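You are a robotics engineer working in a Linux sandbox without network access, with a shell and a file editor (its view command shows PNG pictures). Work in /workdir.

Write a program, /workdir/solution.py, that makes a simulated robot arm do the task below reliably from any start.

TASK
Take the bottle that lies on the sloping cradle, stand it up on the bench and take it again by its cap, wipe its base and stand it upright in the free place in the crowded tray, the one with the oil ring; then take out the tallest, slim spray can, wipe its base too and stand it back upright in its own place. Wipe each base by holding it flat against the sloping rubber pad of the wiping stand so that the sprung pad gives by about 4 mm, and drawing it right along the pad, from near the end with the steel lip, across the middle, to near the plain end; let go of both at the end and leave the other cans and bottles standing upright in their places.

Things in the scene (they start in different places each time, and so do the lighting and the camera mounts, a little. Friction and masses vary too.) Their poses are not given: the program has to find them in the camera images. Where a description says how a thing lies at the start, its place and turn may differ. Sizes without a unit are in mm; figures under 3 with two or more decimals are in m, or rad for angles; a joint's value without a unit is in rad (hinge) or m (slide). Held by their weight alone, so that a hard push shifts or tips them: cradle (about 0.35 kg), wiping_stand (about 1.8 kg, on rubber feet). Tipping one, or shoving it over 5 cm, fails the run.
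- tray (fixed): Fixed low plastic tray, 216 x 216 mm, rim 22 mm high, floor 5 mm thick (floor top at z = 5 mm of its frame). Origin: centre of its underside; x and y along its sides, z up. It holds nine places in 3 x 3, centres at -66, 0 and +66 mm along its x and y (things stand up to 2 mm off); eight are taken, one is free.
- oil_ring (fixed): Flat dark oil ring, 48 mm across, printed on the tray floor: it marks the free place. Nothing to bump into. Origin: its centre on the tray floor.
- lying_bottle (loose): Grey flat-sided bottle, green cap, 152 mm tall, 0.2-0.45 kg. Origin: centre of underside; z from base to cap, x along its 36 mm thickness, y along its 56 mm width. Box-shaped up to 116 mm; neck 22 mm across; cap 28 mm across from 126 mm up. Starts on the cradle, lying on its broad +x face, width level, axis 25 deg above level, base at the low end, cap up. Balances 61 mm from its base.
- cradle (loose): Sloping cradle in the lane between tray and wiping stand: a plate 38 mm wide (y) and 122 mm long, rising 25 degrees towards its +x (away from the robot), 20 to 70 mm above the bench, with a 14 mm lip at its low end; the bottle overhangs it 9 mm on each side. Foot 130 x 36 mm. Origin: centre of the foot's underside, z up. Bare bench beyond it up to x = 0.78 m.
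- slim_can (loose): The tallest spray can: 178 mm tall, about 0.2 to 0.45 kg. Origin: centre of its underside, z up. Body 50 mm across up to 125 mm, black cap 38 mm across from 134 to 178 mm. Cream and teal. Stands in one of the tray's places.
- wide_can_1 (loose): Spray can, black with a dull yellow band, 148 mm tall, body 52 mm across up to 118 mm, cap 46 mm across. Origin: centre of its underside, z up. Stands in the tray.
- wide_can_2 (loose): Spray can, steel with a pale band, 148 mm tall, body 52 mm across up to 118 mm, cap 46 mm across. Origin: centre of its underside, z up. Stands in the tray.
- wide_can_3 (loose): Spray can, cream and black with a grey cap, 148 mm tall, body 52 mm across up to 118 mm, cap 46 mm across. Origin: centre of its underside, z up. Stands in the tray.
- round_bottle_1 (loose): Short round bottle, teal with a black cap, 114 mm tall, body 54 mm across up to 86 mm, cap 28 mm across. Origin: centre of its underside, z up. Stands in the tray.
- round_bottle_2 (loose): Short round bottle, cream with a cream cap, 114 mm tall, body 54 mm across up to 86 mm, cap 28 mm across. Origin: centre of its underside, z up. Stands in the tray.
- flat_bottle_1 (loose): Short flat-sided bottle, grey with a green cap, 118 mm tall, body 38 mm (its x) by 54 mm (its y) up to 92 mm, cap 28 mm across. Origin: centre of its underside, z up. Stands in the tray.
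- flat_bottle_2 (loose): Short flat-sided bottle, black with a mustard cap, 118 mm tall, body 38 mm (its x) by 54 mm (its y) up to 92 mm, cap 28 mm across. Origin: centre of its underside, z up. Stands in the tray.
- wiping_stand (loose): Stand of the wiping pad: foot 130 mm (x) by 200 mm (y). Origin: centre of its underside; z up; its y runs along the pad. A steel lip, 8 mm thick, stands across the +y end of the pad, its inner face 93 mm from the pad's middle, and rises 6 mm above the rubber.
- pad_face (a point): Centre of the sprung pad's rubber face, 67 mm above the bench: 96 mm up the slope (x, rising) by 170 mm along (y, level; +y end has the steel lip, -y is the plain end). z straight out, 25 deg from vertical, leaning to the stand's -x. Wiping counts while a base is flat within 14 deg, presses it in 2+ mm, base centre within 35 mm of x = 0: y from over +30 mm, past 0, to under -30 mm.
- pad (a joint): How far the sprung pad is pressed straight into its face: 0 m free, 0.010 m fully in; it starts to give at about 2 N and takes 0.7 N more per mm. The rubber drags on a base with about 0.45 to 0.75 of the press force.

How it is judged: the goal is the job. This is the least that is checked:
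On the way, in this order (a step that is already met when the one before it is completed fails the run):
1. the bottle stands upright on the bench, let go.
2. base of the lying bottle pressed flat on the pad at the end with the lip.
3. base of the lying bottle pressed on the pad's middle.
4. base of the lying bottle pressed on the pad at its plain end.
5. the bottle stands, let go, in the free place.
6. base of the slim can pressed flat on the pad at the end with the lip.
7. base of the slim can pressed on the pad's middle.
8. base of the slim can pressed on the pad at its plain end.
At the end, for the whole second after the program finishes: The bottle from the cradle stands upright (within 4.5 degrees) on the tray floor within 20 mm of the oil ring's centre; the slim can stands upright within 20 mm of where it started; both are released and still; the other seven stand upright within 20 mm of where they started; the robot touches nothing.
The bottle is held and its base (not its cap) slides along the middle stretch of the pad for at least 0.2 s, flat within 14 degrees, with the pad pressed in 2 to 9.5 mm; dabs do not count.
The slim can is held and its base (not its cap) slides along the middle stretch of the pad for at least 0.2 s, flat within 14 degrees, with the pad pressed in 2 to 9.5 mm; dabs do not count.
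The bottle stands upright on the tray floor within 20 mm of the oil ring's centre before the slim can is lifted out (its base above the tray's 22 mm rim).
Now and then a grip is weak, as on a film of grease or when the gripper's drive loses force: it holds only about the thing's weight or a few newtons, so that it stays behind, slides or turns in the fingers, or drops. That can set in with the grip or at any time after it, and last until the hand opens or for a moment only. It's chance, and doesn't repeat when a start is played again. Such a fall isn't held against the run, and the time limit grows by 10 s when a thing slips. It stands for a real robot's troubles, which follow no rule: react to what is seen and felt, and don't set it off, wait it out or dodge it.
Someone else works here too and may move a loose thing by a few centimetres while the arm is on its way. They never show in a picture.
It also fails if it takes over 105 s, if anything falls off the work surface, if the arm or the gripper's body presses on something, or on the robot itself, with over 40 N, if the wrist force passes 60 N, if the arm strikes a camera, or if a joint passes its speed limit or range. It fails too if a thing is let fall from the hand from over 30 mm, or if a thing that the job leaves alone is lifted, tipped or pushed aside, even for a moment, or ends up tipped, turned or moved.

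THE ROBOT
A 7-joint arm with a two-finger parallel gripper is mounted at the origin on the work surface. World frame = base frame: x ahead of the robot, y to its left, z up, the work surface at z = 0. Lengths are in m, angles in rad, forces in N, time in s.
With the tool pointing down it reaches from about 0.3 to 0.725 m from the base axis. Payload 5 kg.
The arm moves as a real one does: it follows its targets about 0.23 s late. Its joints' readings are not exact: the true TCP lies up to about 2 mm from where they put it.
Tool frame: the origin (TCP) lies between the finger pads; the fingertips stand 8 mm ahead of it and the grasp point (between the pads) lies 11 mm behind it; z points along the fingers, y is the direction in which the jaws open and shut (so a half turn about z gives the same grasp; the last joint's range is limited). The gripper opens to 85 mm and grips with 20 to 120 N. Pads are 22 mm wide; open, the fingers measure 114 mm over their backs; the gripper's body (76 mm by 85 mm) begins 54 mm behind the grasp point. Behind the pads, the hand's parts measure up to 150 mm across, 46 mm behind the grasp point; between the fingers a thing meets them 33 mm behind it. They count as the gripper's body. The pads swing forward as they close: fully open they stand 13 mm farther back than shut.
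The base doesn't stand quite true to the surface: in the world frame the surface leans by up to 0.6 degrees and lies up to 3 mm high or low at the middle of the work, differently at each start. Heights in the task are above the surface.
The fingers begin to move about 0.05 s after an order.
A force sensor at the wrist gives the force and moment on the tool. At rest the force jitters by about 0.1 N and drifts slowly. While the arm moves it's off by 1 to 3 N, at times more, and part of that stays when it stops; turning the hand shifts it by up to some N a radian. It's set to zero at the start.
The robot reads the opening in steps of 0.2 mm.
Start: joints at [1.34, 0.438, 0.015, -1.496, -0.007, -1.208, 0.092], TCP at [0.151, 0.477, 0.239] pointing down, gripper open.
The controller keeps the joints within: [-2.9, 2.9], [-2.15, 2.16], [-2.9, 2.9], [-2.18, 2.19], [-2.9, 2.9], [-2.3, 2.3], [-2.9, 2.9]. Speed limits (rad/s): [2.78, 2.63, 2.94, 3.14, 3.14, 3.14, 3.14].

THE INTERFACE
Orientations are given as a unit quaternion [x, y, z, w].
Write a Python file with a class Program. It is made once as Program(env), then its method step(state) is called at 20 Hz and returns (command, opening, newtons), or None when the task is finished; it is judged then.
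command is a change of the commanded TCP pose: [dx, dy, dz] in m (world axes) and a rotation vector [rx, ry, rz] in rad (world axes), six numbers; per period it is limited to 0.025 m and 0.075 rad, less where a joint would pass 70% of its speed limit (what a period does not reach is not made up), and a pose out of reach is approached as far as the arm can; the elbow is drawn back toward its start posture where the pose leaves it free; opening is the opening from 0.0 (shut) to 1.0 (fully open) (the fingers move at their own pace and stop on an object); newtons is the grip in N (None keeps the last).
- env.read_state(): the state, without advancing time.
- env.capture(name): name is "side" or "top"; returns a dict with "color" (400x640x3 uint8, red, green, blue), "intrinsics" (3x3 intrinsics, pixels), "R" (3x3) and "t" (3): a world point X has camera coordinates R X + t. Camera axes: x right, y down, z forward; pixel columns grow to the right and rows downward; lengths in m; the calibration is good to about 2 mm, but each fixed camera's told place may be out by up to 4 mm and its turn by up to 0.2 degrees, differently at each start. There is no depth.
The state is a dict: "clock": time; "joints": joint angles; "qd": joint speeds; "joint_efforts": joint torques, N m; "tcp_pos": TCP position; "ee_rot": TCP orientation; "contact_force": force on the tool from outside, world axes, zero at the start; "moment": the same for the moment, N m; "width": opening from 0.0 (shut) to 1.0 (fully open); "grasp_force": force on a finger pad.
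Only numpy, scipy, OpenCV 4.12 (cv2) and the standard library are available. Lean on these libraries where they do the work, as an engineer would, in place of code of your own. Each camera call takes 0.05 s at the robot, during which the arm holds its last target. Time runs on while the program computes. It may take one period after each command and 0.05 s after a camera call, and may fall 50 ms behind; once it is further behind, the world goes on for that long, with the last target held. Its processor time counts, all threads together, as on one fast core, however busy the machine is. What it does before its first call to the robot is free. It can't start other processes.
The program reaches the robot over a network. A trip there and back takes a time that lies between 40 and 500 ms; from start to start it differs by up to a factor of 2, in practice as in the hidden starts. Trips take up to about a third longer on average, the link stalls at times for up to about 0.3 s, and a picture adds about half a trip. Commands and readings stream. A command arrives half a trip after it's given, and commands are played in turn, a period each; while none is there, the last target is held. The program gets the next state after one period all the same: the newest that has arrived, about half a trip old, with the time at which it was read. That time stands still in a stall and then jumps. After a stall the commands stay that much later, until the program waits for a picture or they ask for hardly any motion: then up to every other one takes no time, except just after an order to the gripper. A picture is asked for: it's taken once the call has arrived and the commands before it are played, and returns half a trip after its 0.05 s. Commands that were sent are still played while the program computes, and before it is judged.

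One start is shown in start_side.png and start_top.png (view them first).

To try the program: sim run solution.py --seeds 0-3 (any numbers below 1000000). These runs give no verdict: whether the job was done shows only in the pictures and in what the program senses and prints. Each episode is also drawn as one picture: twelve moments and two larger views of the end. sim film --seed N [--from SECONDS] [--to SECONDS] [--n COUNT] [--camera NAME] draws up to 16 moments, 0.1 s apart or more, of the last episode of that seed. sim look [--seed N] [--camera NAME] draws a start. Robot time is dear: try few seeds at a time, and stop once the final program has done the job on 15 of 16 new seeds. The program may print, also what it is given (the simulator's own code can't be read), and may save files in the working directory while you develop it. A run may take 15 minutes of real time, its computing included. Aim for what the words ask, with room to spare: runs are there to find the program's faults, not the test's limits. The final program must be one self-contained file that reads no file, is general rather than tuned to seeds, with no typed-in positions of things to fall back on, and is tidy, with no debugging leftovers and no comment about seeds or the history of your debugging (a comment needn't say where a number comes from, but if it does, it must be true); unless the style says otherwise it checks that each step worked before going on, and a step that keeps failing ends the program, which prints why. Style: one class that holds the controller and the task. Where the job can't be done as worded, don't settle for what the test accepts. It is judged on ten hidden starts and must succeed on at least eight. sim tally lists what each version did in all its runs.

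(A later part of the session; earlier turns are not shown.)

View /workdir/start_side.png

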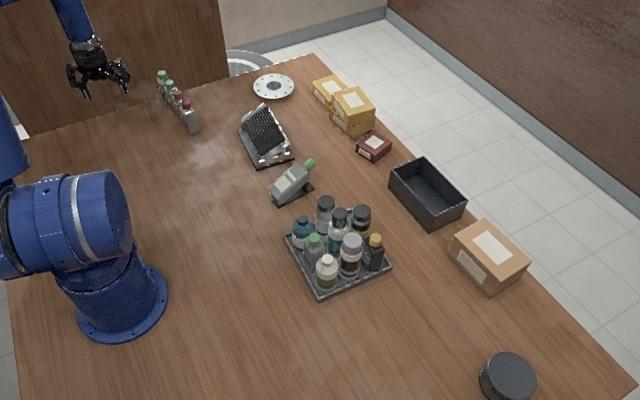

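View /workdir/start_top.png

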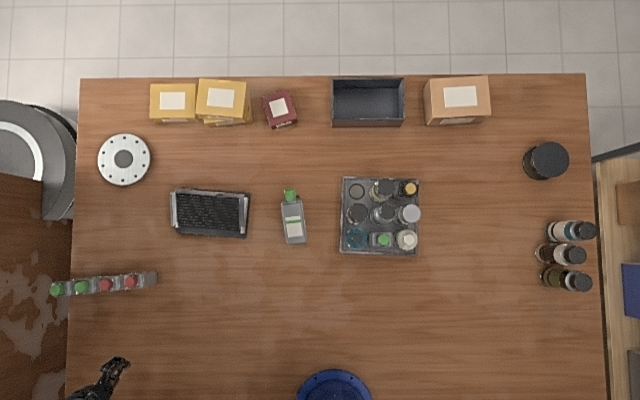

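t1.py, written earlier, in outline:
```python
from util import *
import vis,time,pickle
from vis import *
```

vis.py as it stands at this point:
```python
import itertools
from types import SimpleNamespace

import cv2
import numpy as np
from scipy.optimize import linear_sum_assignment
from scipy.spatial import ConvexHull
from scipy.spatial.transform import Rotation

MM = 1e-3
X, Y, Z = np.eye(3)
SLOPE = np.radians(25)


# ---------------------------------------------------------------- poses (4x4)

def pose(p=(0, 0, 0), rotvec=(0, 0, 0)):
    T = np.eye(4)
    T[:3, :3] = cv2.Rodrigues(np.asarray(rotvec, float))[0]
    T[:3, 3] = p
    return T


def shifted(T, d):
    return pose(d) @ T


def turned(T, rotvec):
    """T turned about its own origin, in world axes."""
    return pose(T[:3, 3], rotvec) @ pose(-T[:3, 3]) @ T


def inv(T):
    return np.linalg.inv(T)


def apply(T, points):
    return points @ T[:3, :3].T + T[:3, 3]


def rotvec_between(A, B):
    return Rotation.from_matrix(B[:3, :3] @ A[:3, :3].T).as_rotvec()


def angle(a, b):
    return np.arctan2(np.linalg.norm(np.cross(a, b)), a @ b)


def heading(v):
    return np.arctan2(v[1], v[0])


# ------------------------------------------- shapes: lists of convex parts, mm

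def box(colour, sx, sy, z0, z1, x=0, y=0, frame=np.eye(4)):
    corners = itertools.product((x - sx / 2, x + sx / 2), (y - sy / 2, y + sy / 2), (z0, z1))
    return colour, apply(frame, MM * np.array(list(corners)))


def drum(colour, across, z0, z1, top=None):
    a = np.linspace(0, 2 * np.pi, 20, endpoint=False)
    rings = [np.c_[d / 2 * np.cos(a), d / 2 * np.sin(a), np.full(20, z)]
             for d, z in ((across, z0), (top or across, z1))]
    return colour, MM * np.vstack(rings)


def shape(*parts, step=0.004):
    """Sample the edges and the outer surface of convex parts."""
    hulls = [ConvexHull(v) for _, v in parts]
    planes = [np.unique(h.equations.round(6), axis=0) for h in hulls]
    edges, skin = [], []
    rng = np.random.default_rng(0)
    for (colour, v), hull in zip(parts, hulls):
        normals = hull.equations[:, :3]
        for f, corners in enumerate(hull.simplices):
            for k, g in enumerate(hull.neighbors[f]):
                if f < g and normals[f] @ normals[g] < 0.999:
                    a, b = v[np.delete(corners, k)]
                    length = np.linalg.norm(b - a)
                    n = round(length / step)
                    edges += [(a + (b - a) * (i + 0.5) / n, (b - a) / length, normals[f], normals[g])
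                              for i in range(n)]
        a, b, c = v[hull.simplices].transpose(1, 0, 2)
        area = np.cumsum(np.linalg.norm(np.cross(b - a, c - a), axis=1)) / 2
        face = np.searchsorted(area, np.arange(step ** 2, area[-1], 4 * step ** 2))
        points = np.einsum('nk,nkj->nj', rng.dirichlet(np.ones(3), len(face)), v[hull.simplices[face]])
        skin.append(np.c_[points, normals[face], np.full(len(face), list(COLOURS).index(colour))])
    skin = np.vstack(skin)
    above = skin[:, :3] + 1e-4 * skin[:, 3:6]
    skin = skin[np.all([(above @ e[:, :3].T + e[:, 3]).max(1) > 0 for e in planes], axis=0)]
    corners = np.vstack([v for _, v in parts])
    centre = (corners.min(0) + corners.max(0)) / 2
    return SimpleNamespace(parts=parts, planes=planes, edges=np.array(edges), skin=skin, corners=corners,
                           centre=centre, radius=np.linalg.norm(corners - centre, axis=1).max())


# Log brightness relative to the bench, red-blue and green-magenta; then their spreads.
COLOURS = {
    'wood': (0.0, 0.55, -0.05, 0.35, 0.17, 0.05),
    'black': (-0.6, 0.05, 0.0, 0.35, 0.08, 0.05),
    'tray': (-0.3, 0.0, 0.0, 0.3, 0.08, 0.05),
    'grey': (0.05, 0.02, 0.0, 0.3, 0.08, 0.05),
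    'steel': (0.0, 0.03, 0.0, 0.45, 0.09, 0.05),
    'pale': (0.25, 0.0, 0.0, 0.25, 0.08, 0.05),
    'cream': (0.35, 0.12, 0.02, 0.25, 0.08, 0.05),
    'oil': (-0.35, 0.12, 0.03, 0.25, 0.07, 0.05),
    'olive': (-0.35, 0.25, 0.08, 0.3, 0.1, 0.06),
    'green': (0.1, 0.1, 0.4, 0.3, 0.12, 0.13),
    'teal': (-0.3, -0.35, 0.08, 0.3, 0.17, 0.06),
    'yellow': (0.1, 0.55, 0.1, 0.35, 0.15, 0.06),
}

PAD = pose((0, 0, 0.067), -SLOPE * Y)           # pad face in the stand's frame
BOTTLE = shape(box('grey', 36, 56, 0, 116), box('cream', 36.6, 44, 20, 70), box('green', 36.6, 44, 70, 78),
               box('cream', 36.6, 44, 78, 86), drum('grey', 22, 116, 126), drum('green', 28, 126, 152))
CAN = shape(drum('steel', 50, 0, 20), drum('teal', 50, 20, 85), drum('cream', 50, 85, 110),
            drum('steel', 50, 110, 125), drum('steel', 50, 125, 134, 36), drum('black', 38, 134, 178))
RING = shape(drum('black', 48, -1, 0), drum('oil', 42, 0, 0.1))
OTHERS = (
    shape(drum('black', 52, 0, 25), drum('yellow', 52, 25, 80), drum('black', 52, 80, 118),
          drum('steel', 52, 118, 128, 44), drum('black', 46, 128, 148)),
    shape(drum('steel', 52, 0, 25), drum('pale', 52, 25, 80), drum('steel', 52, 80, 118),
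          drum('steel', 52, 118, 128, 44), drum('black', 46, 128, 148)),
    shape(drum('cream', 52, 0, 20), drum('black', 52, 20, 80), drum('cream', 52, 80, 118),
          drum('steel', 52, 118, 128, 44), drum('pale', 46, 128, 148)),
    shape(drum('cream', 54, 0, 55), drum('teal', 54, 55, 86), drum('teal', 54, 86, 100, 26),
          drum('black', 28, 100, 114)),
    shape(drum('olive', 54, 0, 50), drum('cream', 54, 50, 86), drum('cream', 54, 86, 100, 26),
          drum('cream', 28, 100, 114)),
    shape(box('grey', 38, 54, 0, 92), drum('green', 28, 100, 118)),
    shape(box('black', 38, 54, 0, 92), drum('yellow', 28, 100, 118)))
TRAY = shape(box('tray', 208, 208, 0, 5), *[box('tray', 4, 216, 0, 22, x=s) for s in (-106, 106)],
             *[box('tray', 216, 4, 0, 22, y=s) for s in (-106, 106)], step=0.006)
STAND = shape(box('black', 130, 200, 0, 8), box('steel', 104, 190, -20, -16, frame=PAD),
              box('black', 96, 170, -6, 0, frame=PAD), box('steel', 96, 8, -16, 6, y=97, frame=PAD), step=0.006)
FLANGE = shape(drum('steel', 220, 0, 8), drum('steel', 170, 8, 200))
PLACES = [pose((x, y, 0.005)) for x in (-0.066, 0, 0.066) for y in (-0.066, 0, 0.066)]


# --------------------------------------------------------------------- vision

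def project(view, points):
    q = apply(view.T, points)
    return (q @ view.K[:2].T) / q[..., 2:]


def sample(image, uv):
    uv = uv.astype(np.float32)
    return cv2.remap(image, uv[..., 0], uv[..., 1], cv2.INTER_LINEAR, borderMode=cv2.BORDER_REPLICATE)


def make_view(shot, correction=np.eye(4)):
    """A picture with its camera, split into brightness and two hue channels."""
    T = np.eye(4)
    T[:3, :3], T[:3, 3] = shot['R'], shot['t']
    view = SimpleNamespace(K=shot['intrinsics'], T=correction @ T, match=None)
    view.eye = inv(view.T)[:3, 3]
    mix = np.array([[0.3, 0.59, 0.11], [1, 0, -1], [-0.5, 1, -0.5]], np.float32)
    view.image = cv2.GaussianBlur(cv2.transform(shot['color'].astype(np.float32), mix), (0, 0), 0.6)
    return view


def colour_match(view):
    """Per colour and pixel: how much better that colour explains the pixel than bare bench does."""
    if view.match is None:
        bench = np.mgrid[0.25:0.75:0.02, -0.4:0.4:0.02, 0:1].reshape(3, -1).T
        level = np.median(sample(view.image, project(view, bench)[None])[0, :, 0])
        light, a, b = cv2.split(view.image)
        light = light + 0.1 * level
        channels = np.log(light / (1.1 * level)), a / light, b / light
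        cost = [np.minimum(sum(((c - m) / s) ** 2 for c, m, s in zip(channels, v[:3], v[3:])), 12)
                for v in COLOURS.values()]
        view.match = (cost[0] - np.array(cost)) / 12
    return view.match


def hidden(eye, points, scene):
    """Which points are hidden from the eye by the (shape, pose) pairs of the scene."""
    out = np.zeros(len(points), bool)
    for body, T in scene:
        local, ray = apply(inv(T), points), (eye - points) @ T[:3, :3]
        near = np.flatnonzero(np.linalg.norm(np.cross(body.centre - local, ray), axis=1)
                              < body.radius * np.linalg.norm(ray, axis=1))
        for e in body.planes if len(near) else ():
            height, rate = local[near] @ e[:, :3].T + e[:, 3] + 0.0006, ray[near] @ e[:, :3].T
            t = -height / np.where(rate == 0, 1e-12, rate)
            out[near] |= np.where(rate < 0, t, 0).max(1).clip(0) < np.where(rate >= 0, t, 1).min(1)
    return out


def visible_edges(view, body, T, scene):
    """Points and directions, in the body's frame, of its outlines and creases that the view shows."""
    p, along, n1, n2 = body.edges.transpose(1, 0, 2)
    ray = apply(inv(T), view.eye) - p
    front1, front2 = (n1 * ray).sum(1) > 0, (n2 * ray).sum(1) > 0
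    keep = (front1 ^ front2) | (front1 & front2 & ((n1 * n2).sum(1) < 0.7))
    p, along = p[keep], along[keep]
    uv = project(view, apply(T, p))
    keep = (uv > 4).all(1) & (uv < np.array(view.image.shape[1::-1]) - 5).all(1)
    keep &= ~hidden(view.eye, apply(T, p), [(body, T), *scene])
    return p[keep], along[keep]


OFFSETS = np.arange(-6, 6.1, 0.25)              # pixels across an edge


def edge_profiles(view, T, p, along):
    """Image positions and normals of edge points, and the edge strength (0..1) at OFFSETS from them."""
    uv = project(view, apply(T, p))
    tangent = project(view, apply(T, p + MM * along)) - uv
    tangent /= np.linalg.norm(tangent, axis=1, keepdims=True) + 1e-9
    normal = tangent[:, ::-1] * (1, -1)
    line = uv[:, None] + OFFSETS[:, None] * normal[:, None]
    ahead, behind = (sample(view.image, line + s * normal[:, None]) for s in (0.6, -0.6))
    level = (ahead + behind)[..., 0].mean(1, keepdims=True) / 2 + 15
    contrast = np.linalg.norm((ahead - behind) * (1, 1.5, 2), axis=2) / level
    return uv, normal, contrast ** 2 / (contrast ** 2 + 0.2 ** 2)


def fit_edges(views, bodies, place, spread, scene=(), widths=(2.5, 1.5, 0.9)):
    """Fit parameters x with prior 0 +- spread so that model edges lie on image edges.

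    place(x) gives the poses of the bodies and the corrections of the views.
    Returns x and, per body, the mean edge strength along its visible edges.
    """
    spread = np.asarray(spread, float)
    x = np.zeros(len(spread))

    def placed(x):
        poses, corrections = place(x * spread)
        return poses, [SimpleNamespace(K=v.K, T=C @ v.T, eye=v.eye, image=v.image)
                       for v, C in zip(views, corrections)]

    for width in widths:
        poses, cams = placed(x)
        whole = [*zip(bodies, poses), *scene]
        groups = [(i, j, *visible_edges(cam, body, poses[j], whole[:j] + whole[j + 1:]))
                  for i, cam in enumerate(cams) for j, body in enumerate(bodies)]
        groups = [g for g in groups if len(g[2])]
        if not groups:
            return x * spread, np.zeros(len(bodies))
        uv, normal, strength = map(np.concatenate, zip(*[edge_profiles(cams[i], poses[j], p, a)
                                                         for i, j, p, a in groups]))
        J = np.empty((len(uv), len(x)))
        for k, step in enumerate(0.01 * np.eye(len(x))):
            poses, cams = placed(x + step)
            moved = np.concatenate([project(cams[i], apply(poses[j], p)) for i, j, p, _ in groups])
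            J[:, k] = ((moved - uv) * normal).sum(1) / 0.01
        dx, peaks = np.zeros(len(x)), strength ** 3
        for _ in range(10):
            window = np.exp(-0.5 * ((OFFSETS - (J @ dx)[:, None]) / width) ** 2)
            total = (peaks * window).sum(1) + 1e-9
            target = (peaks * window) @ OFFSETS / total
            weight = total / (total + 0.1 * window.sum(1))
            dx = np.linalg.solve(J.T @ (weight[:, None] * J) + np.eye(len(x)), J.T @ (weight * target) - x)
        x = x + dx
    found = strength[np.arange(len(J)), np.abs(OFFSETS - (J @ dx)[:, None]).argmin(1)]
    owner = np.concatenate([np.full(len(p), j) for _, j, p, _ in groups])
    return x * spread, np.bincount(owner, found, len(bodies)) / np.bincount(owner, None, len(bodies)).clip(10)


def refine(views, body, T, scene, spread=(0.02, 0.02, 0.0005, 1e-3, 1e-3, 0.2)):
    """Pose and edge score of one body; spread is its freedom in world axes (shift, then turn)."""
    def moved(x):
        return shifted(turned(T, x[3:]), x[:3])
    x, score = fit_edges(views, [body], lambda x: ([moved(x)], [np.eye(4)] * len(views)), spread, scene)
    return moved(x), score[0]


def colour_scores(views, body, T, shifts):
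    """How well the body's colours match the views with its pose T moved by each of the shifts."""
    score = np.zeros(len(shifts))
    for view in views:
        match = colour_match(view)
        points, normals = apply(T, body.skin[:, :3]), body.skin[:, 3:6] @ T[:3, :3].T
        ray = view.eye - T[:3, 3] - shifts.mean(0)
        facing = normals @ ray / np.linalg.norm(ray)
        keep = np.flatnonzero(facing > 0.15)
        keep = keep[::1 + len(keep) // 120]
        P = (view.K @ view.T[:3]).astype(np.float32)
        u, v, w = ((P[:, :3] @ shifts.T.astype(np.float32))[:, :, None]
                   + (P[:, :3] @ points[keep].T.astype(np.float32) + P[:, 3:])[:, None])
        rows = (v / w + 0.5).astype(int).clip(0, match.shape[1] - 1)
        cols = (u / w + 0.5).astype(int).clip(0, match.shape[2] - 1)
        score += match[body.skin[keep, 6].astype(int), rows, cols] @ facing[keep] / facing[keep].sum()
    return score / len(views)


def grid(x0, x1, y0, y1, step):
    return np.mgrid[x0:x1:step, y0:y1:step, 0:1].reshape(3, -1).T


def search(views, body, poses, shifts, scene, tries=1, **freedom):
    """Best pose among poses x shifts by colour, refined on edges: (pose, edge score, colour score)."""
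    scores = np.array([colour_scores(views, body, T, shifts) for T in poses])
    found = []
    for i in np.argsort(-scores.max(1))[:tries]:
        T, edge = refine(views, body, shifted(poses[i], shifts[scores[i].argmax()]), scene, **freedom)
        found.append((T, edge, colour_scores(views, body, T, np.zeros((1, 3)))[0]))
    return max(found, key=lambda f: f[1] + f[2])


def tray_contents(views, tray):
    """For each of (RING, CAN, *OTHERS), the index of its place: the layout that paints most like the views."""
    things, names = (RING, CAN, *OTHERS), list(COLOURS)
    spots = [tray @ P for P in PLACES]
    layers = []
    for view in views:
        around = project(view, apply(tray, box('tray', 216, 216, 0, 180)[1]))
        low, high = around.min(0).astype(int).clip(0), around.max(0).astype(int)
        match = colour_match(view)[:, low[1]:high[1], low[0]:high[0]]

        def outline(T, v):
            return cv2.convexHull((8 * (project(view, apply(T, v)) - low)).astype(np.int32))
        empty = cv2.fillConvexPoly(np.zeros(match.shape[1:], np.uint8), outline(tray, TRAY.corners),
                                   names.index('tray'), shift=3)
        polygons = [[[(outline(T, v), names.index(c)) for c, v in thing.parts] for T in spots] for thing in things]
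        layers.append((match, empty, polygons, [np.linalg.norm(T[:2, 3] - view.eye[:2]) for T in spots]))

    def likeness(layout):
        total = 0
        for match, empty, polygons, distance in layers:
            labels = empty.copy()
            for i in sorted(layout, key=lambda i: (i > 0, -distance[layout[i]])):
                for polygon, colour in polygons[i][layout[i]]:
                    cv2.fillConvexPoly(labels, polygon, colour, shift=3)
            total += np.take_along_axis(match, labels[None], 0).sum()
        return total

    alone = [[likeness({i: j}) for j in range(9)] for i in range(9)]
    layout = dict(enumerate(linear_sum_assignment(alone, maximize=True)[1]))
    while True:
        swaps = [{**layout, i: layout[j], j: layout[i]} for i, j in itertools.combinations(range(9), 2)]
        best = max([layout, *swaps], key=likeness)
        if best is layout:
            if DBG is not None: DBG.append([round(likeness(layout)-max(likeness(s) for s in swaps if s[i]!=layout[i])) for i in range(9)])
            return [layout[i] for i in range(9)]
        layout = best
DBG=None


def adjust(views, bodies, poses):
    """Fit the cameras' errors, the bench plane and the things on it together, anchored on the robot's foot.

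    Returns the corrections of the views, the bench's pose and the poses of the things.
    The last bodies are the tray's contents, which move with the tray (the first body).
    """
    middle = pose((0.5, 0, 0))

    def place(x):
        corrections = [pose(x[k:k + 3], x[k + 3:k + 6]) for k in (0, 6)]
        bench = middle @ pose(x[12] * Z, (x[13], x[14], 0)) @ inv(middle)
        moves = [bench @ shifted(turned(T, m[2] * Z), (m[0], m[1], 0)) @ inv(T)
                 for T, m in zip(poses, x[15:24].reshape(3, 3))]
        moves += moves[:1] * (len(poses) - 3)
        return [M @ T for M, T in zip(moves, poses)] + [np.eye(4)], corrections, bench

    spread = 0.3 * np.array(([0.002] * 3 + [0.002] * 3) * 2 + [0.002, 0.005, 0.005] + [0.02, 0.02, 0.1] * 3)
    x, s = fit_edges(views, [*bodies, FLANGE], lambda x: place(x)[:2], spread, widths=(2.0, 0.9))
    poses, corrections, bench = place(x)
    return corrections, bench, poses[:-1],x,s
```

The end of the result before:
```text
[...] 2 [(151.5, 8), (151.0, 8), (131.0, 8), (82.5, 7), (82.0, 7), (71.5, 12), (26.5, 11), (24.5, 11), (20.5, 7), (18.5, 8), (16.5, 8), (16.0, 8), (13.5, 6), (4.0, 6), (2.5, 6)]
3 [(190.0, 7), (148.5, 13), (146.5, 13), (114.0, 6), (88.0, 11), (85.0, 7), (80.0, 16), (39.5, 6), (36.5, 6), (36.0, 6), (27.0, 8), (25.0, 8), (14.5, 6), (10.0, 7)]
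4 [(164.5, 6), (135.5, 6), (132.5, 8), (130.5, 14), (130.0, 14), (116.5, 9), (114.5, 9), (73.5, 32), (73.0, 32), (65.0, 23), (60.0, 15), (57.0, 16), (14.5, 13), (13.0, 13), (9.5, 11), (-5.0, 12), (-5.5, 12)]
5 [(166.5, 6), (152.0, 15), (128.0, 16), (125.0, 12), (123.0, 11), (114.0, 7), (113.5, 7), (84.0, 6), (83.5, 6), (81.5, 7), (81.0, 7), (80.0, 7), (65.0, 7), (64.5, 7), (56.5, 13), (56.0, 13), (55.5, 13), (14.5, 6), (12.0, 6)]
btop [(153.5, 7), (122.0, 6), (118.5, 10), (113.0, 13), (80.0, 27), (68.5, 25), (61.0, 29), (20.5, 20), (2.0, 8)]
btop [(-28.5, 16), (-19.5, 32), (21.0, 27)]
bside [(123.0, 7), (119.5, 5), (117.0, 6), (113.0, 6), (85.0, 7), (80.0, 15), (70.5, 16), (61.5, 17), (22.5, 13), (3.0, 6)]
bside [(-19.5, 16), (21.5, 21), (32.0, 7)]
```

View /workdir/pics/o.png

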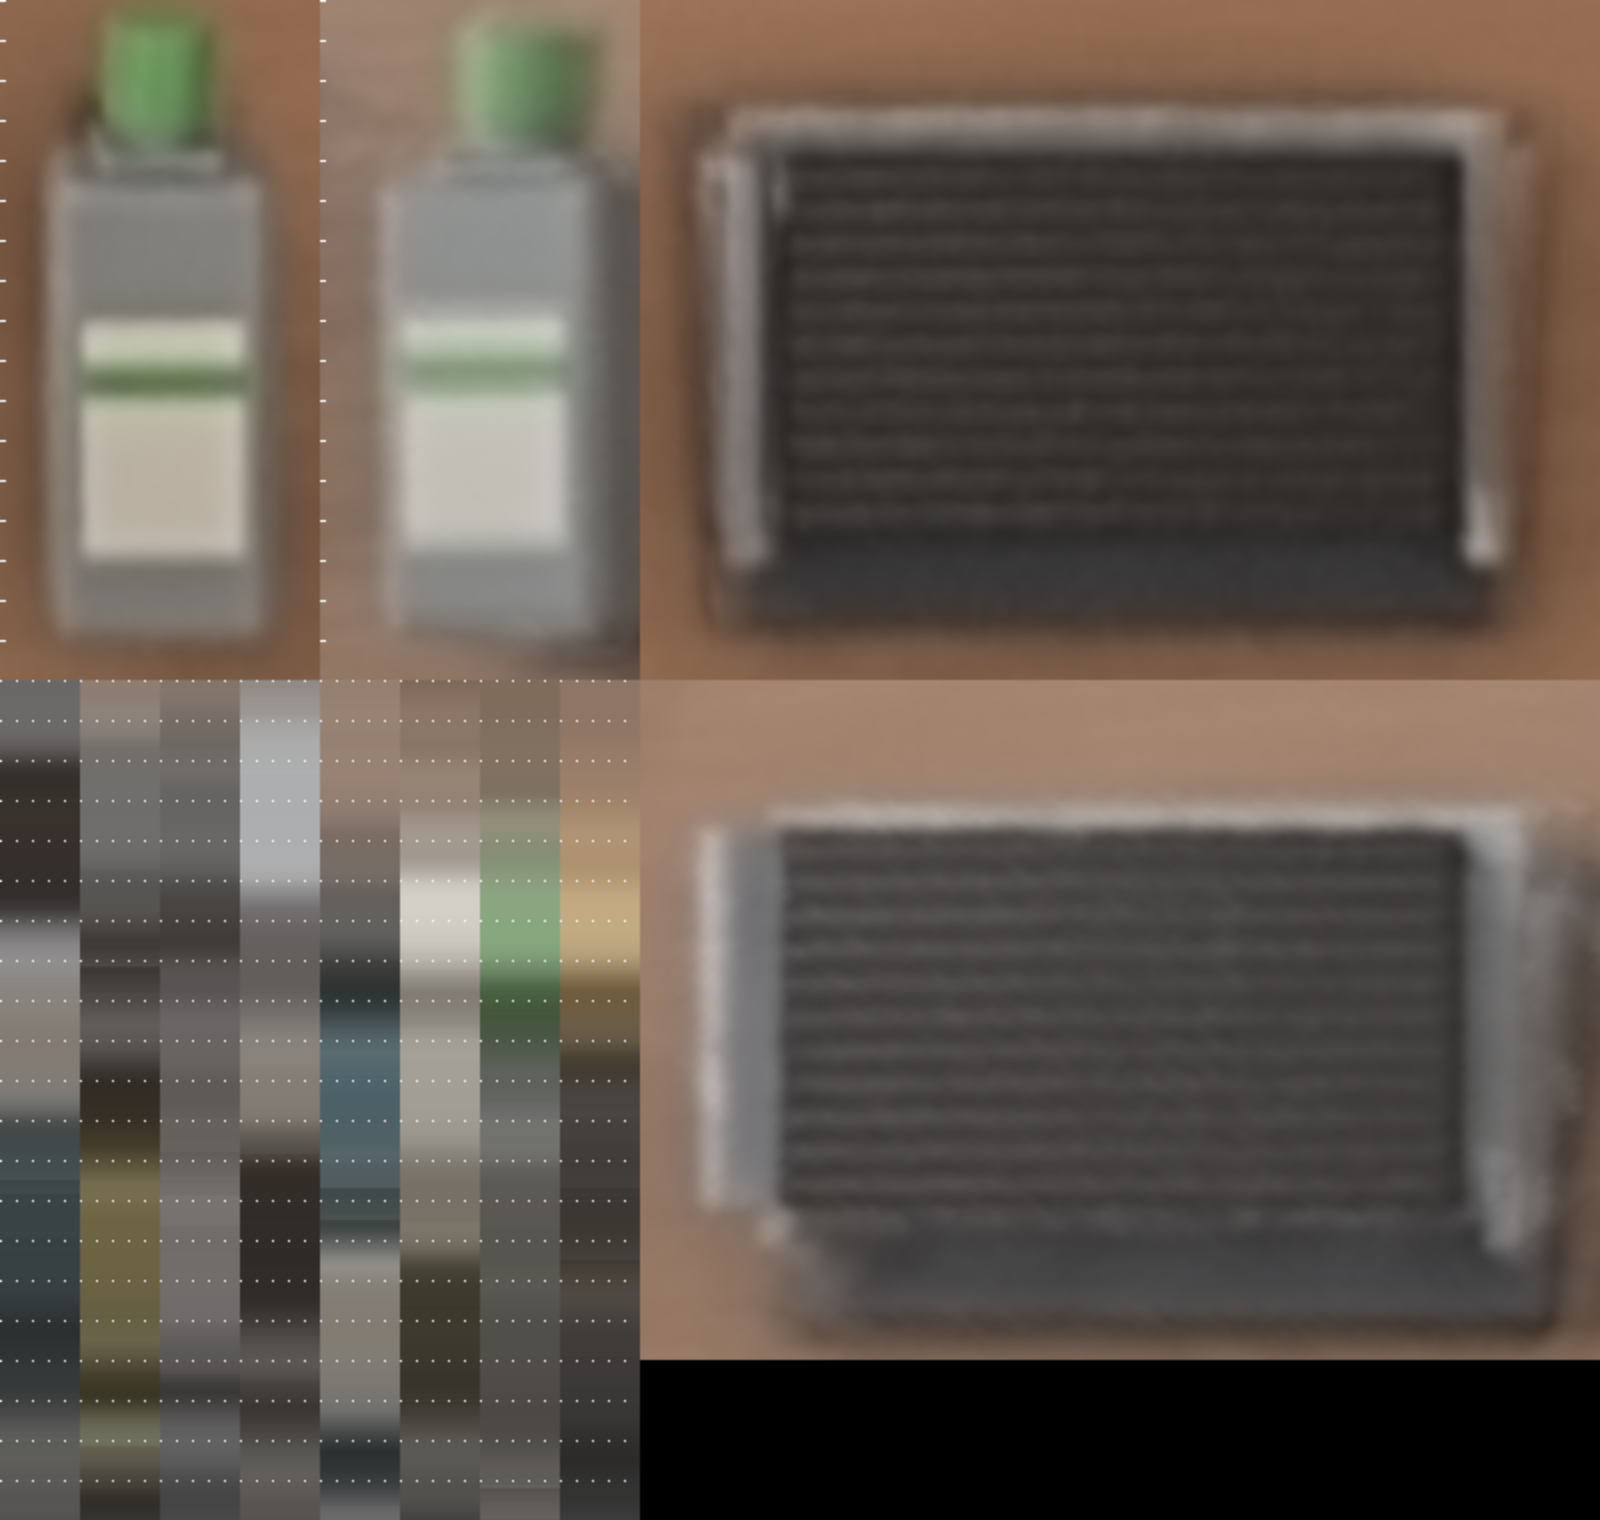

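```bash
cd /workdir; python3 - <<'E'
s=open('vis.py').read()
a=s.index("BOTTLE = shape"); b=s.index("PLACES =")
s=s[:a]+'''BOTTLE = shape(box('grey', 35, 55, 0, 115), box('cream', 36, 41, 19, 60), box('green', 36, 41, 60, 68),
               box('cream', 36, 41, 68, 79), drum('grey', 22, 115, 126), drum('green', 28, 126, 152))
CAN = shape(drum('steel', 50, 0, 18), drum('teal', 50, 18, 88), drum('cream', 50, 88, 112),
            drum('steel', 50, 112, 125), drum('steel', 50, 125, 134, 36), drum('black', 38, 134, 178))
RING = shape(drum('black', 48, -1, 0), drum('oil', 41, 0, 0.1))
OTHERS = (
    shape(drum('black', 52, 0, 27), drum('olive', 52, 27, 80), drum('black', 52, 80, 118),
          drum('steel', 52, 118, 126, 44), drum('black', 46, 126, 148)),
    shape(drum('steel', 52, 0, 27), drum('grey', 52, 27, 75), drum('steel', 52, 75, 118),
          drum('steel', 52, 118, 126, 44), drum('black', 46, 126, 148)),
    shape(drum('steel', 52, 0, 27), drum('black', 52, 27, 82), drum('cream', 52, 82, 118),
          drum('steel', 52, 118, 126, 44), drum('pale', 46, 126, 148)),
    shape(drum('cream', 54, 0, 57), drum('teal', 54, 57, 86), drum('teal', 54, 86, 100, 26),
          drum('black', 28, 100, 114)),
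    shape(drum('olive', 54, 0, 57), drum('cream', 54, 57, 86), drum('cream', 54, 86, 100, 26),
          drum('cream', 28, 100, 114)),
    shape(box('grey', 37, 53, 0, 92), drum('green', 28, 100, 118)),
    shape(box('black', 37, 53, 0, 92), drum('yellow', 28, 100, 118)))
TRAY = shape(box('tray', 208, 208, 0, 5), *[box('tray', 4, 216, 0, 22, x=s) for s in (-106, 106)],
             *[box('tray', 216, 4, 0, 22, y=s) for s in (-106, 106)], step=0.008)
STAND = shape(box('black', 130, 200, 0, 8), box('steel', 108, 186, -22, -16, frame=PAD),
              box('black', 96, 170, -16, 0, frame=PAD), box('steel', 96, 8, -16, 6, y=97, frame=PAD), step=0.006)
FLANGE = shape(drum('steel', 217, 0, 8), drum('steel', 170, 8, 200))
FLANGE.edges = FLANGE.edges[np.linalg.norm(FLANGE.edges[:, 0, :2], axis=1) > 0.1]
'''+s[b:]
open('vis.py','w').write(s)
E
cat > t3.py <<'E'
from t1 import *
np.set_printoptions(precision=1,suppress=True,linewidth=200)
res=pickle.load(open('res.pkl','rb'))
st_={};out=[];R=[]
for d,(tr,st,bo,lay) in zip(D,res):
    V=[make_view(d['top']),make_view(d['side'])]
    tr[2,3]=st[2,3]=0;bo[2,3]=.037
    B=[TRAY,STAND,BOTTLE,RING,CAN,*OTHERS];P=[tr,st,bo]+[tr@PLACES[j] for j in lay]
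    t=time.process_time();C,bench,P,x,s=adjust(V,B,P);t=time.process_time()-t
    V=[make_view(d[n],c) for n,c in zip(('top','side'),C)]
    sc=list(zip(B,P))
    r=[]
    for j in (1,2,4):
      r+=[(refine([v],B[j],P[j],sc[:j]+sc[j+1:])[0]-P[j])[:2,3]*1e3 for v in V]
    bb=refine(V,BOTTLE,P[2],sc[3:],spread=(.01,.01,.01,.05,.05,.1))[0]
    R.append(np.r_[np.concatenate(r),(bb-P[2])[:3,3]*1e3,np.degrees(rotvec_between(P[2],bb))])
    print('%.2f'%t,x[:15]*1e3,R[-1])
    for vi,v in enumerate(V):
      bench=np.mgrid[0.25:0.75:0.02, -0.4:0.4:0.02, 0:1].reshape(3, -1).T
      level=np.median(sample(v.image, project(v, bench)[None])[0, :, 0])
      def ch(p):
        c=sample(v.image,project(v,p)[None])[0];l=c[:,0]+.1*level;return np.c_[np.log(l/1.1/level),c[:,1]/l,c[:,2]/l]
      st_.setdefault(('wood',vi),[]).append(ch(bench[~hidden(v.eye,bench,sc)&(bench[:,1]>-.4)]))
      for j,(b,T) in enumerate(sc):
        p=apply(T,b.skin[:,:3]);n=b.skin[:,3:6]@T[:3,:3].T;u=v.eye-T[:3,3];u/=np.linalg.norm(u)
        k=(n@u>.4)&~hidden(v.eye,p,sc)
        if not k.any(): continue
        c=ch(p[k])
        for ci,nm in enumerate(COLOURS): st_.setdefault((nm,vi),[]).append(c[b.skin[k,6]==ci])
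R=np.array(R);print(R.mean(0),R.std(0),sep='\n')
np.set_printoptions(precision=2)
for k in sorted(st_):
    a=np.vstack(st_[k]);print(k,len(a),np.median(a,0),(np.percentile(a,84,0)-np.percentile(a,16,0))/2)
E
export OPENBLAS_NUM_THREADS=1; python3 t3.py
```

```text
1.04 [-1.8  1.5 -0.4 -2.1 -1.9  1.1  1.   0.6  0.3 -1.1  0.5 -0.1 -1.1 -1.2  3.5] [ 0.6  0.2 -0.9 -0.8  0.1 -0.3 -0.2  0.5 -1.3  0.3  1.7  0.7 -0.5 -1.4  0.5 -1.3  0.4 -0.2]
1.04 [-0.4 -1.3  0.6  1.6 -0.8 -0.2 -0.7  0.3 -0.4  0.1 -0.6  0.5 -0.1  4.1 -0.5] [ 0.3  1.4 -0.5 -0.7  0.3 -1.  -0.1  1.3  0.8 -1.8  2.6  2.2 -1.3 -1.3  3.2 -2.4  1.6 -0.7]
1.00 [-0.1  0.3  1.4 -0.3 -0.2  1.1 -0.2 -0.4 -0.4  0.5 -1.1 -0.5 -0.8  2.8  1.2] [ 0.3 -0.6 -0.2  1.9  0.4 -1.2 -0.2  1.1 -3.  -0.4  0.7  1.1 -0.6 -0.7  2.5  0.4  0.2  0.3]
0.88 [ 0.3 -0.8  0.6  1.   0.2 -0.4  1.1 -1.2  1.   2.1  1.8  0.5  0.   2.5 -0.2] [ 1.   0.7 -0.7 -0.8  0.1 -0.2 -0.3  0.4  9.8 11.9  1.9  2.3 -1.3 -1.2  2.8 -2.5  1.5 -0.4]
0.61 [-1.   0.1  0.9 -0.1 -1.3  0.5 -0.7  0.4 -1.  -0.7 -1.1  0.1 -0.5  0.6  1.5] [ 0.1  1.3 -0.2 -1.  -0.3 -0.5  1.   2.2  1.5 -1.1  1.   3.4 -0.2 -1.   2.6 -2.6  0.1 -1. ]
0.77 [ 0.6 -0.6  0.   0.8  0.8 -0.   0.4  0.7  1.5 -0.5  0.5 -0.4 -1.3 -0.3 -1.4] [ 0.6  0.2 -0.6 -0.7 -0.2 -0.1  0.4  0.7  1.2 -1.6  1.   0.6 -0.4 -0.4  0.9 -2.   0.4 -0.8]
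0.53 [ 0.2  0.5 -0.1 -0.5  0.3 -0.7  0.4 -1.8  0.4  2.2  1.   1.2  0.5  0.8 -0.1] [ 1.   0.7 -0.5 -0.4 -0.1 -1.9  0.2  1.4 11.6  6.5  1.6  0.7 -0.1 -1.1  1.8 -2.9  0.4 -1.2]
0.53 [ 0.7 -0.5  0.5  1.1  1.  -0.  -0.6 -0.2  0.5  0.8 -0.8  0.  -0.5  2.1 -3.3] [-0.2 -0.2  0.1  0.4  0.2 -0.7 -0.   1.1 -1.4  2.2  0.5  1.2 -1.1 -0.7  1.7 -2.3  1.8 -0.6]
0.99 [ 0.6  0.4  0.2 -0.5  0.7 -0.8 -0.   1.3 -0.5 -1.3 -0.1 -0.2 -0.3  1.2  0.2] [ 0.4  0.6 -0.3 -0.5  0.4 -0.4 -2.4  0.4 -1.8 -4.2 -0.1 -1.  -0.  -0.3  1.2 -1.5 -0.2 -0.7]
0.97 [-0.3 -1.8  0.4  2.3 -0.3  1.  -1.3 -0.3  0.5 -0.1 -1.9 -0.1 -0.6 -1.9  0.5] [ 1.2  0.6 -4.8 -2.1  0.4 -1.8 -0.7  0.5  0.5  1.4  1.2  0.4 -0.5  0.   1.2  1.   0.4  0.4]
0.93 [-0.3 -0.6  0.9  0.5 -0.4  0.4 -2.1 -1.2 -0.7  1.7 -2.5  0.8 -0.1  3.   0.8] [ 0.5  1.4 -0.6 -0.9  0.2 -1.1  0.3  1.4  1.1 -1.8  1.7  2.7  0.4 -0.2  1.3  0.5 -0.7 -0. ]
0.70 [-0.1  1.5  0.1 -1.5  0.1 -0.2  0.5 -0.2 -0.7  0.2  0.5  0.1  0.1 -0.9 -2. ] [ 0.1  1.2 -0.  -0.6 -0.3 -0.2  0.9  1.  -0.8 -0.4  1.7  3.6  0.1 -0.7  0.5 -3.6 -0.5 -1.4]
[ 0.5  0.6 -0.8 -0.5  0.1 -0.8 -0.1  1.   1.5  0.9  1.3  1.5 -0.5 -0.7  1.7 -1.6  0.4 -0.5]
[0.4 0.6 1.2 0.9 0.2 0.6 0.8 0.5 4.3 4.2 0.7 1.3 0.5 0.4 0.9 1.4 0.8 0.5]
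('black', 0) 2986 [-0.57  0.07 -0.  ] [0.21 0.07 0.01]
('black', 1) 4653 [-0.52  0.07 -0.01] [0.28 0.1  0.02]
('cream', 0) 949 [0.34 0.11 0.02] [0.16 0.02 0.01]
('cream', 1) 1608 [0.07 0.06 0.01] [0.29 0.05 0.01]
('green', 0) 380 [0.08 0.13 0.24] [0.13 0.11 0.09]
('green', 1) 399 [0.03 0.07 0.18] [0.24 0.06 0.07]
('grey', 0) 1250 [0.04 0.08 0.01] [0.13 0.06 0.03]
('grey', 1) 2406 [-0.2   0.05  0.  ] [0.29 0.06 0.02]
('oil', 0) 231 [-0.2   0.13  0.01] [0.21 0.02 0.01]
('oil', 1) 175 [-0.24  0.07  0.01] [0.12 0.02 0.01]
numpy/_core/fromnumeric.py:3860: RuntimeWarning: Mean of empty slice.
  return _methods._mean(a, axis=axis, dtype=dtype,
numpy/_core/_methods.py:136: RuntimeWarning: invalid value encountered in divide
  ret = um.true_divide(
Traceback (most recent call last):
  File "/workdir/t3.py", line 33, in <module>
    a=np.vstack(st_[k]);print(k,len(a),np.median(a,0),(np.percentile(a,84,0)-np.percentile(a,16,0))/2)
                                                       ~~~~~~~~~~~~~^^^^^^^^
IndexError: index -1 is out of bounds for axis 0 with size 0
```

```bash
cd /workdir; sed -i 's/a=np.vstack(st_\[k\]);print/a=np.vstack(st_[k]);len(a) and print/' t3.py; export OPENBLAS_NUM_THREADS=1; python3 t3.py | tail -14
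cat > k2.py <<'E'
import numpy as np,pickle
from vis import *
log,pics=pickle.load(open('kin.pkl','rb'))
AXES = np.array([Z, Y, Z, -Y, Z, -Y, Z])
LINKS = np.array([(0, 0.0998, 0.331), (0, 0, 0.4201), (0, -0.0827, 0), (0, 0, 0.3407),(0, -0.0598, 0), (0, 0, 0.3508), (0, 0, 0)])
def fk(q):
    T=np.eye(4);fr=[]
    for a,l,qi in zip(AXES,LINKS,q):
        T=T@pose(rotvec=a*qi);fr.append(T);T=T@pose(l)
    T=T@pose(rotvec=np.pi*Z)
    ax=np.array([F[:3,:3]@a for F,a in zip(fr,AXES)]);o=np.array([F[:3,3] for F in fr])
    return T,np.c_[np.cross(ax,T[:3,3]-o),ax].T
Q=np.array([s['joints'] for s,c in log])
for k in (0,.005,.01,.02,.03,.05,.1):
    q=Q[0].copy();E=[]
    for s,c in log:
        T,J=fk(q);G=pose(s['tcp_pos'],Rotation.from_quat(s['ee_rot']).as_rotvec())
        Jp=np.linalg.pinv(J);q=q+Jp@np.r_[G[:3,3]-T[:3,3],rotvec_between(T,G)]+k*(np.eye(7)-Jp@J)@(Q[0]-q);E.append(abs(q-s['joints']).max())
    print(k,np.mean(E),max(E))
E
python3 k2.py
```

```text
('oil', 1) 175 [-0.24  0.07  0.01] [0.12 0.02 0.01]
('olive', 1) 527 [-0.47  0.22  0.06] [0.26 0.12 0.04]
('pale', 0) 312 [ 0.26  0.04 -0.  ] [0.08 0.02 0.  ]
('pale', 1) 448 [ 0.2   0.01 -0.  ] [0.26 0.05 0.01]
('steel', 0) 842 [-0.14  0.09 -0.01] [0.25 0.07 0.02]
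('steel', 1) 1657 [-0.2   0.06 -0.01] [0.25 0.07 0.02]
('teal', 0) 448 [-0.34 -0.22  0.08] [0.2  0.11 0.03]
('teal', 1) 807 [-0.51 -0.11  0.04] [0.27 0.14 0.03]
('tray', 0) 999 [-0.3   0.08 -0.  ] [0.23 0.06 0.02]
('tray', 1) 774 [-0.35  0.05 -0.01] [0.24 0.09 0.01]
('wood', 0) 9246 [ 0.01  0.5  -0.05] [0.09 0.06 0.01]
('wood', 1) 8490 [ 0.03  0.34 -0.03] [0.09 0.07 0.01]
('yellow', 0) 120 [0.29 0.44 0.06] [0.13 0.06 0.01]
('yellow', 1) 171 [0.13 0.37 0.04] [0.22 0.08 0.02]
0 0.1426868131382278 0.24930452220430746
0.005 0.0969479012260497 0.1954322810675054
0.01 0.08096695168765368 0.1589643717037995
0.02 0.07134011920762538 0.12329061812351239
0.03 0.06908795547081979 0.11396852839615906
0.05 0.0677566653401879 0.12137266578846806
0.1 0.06722808723186192 0.1447630103257442
```

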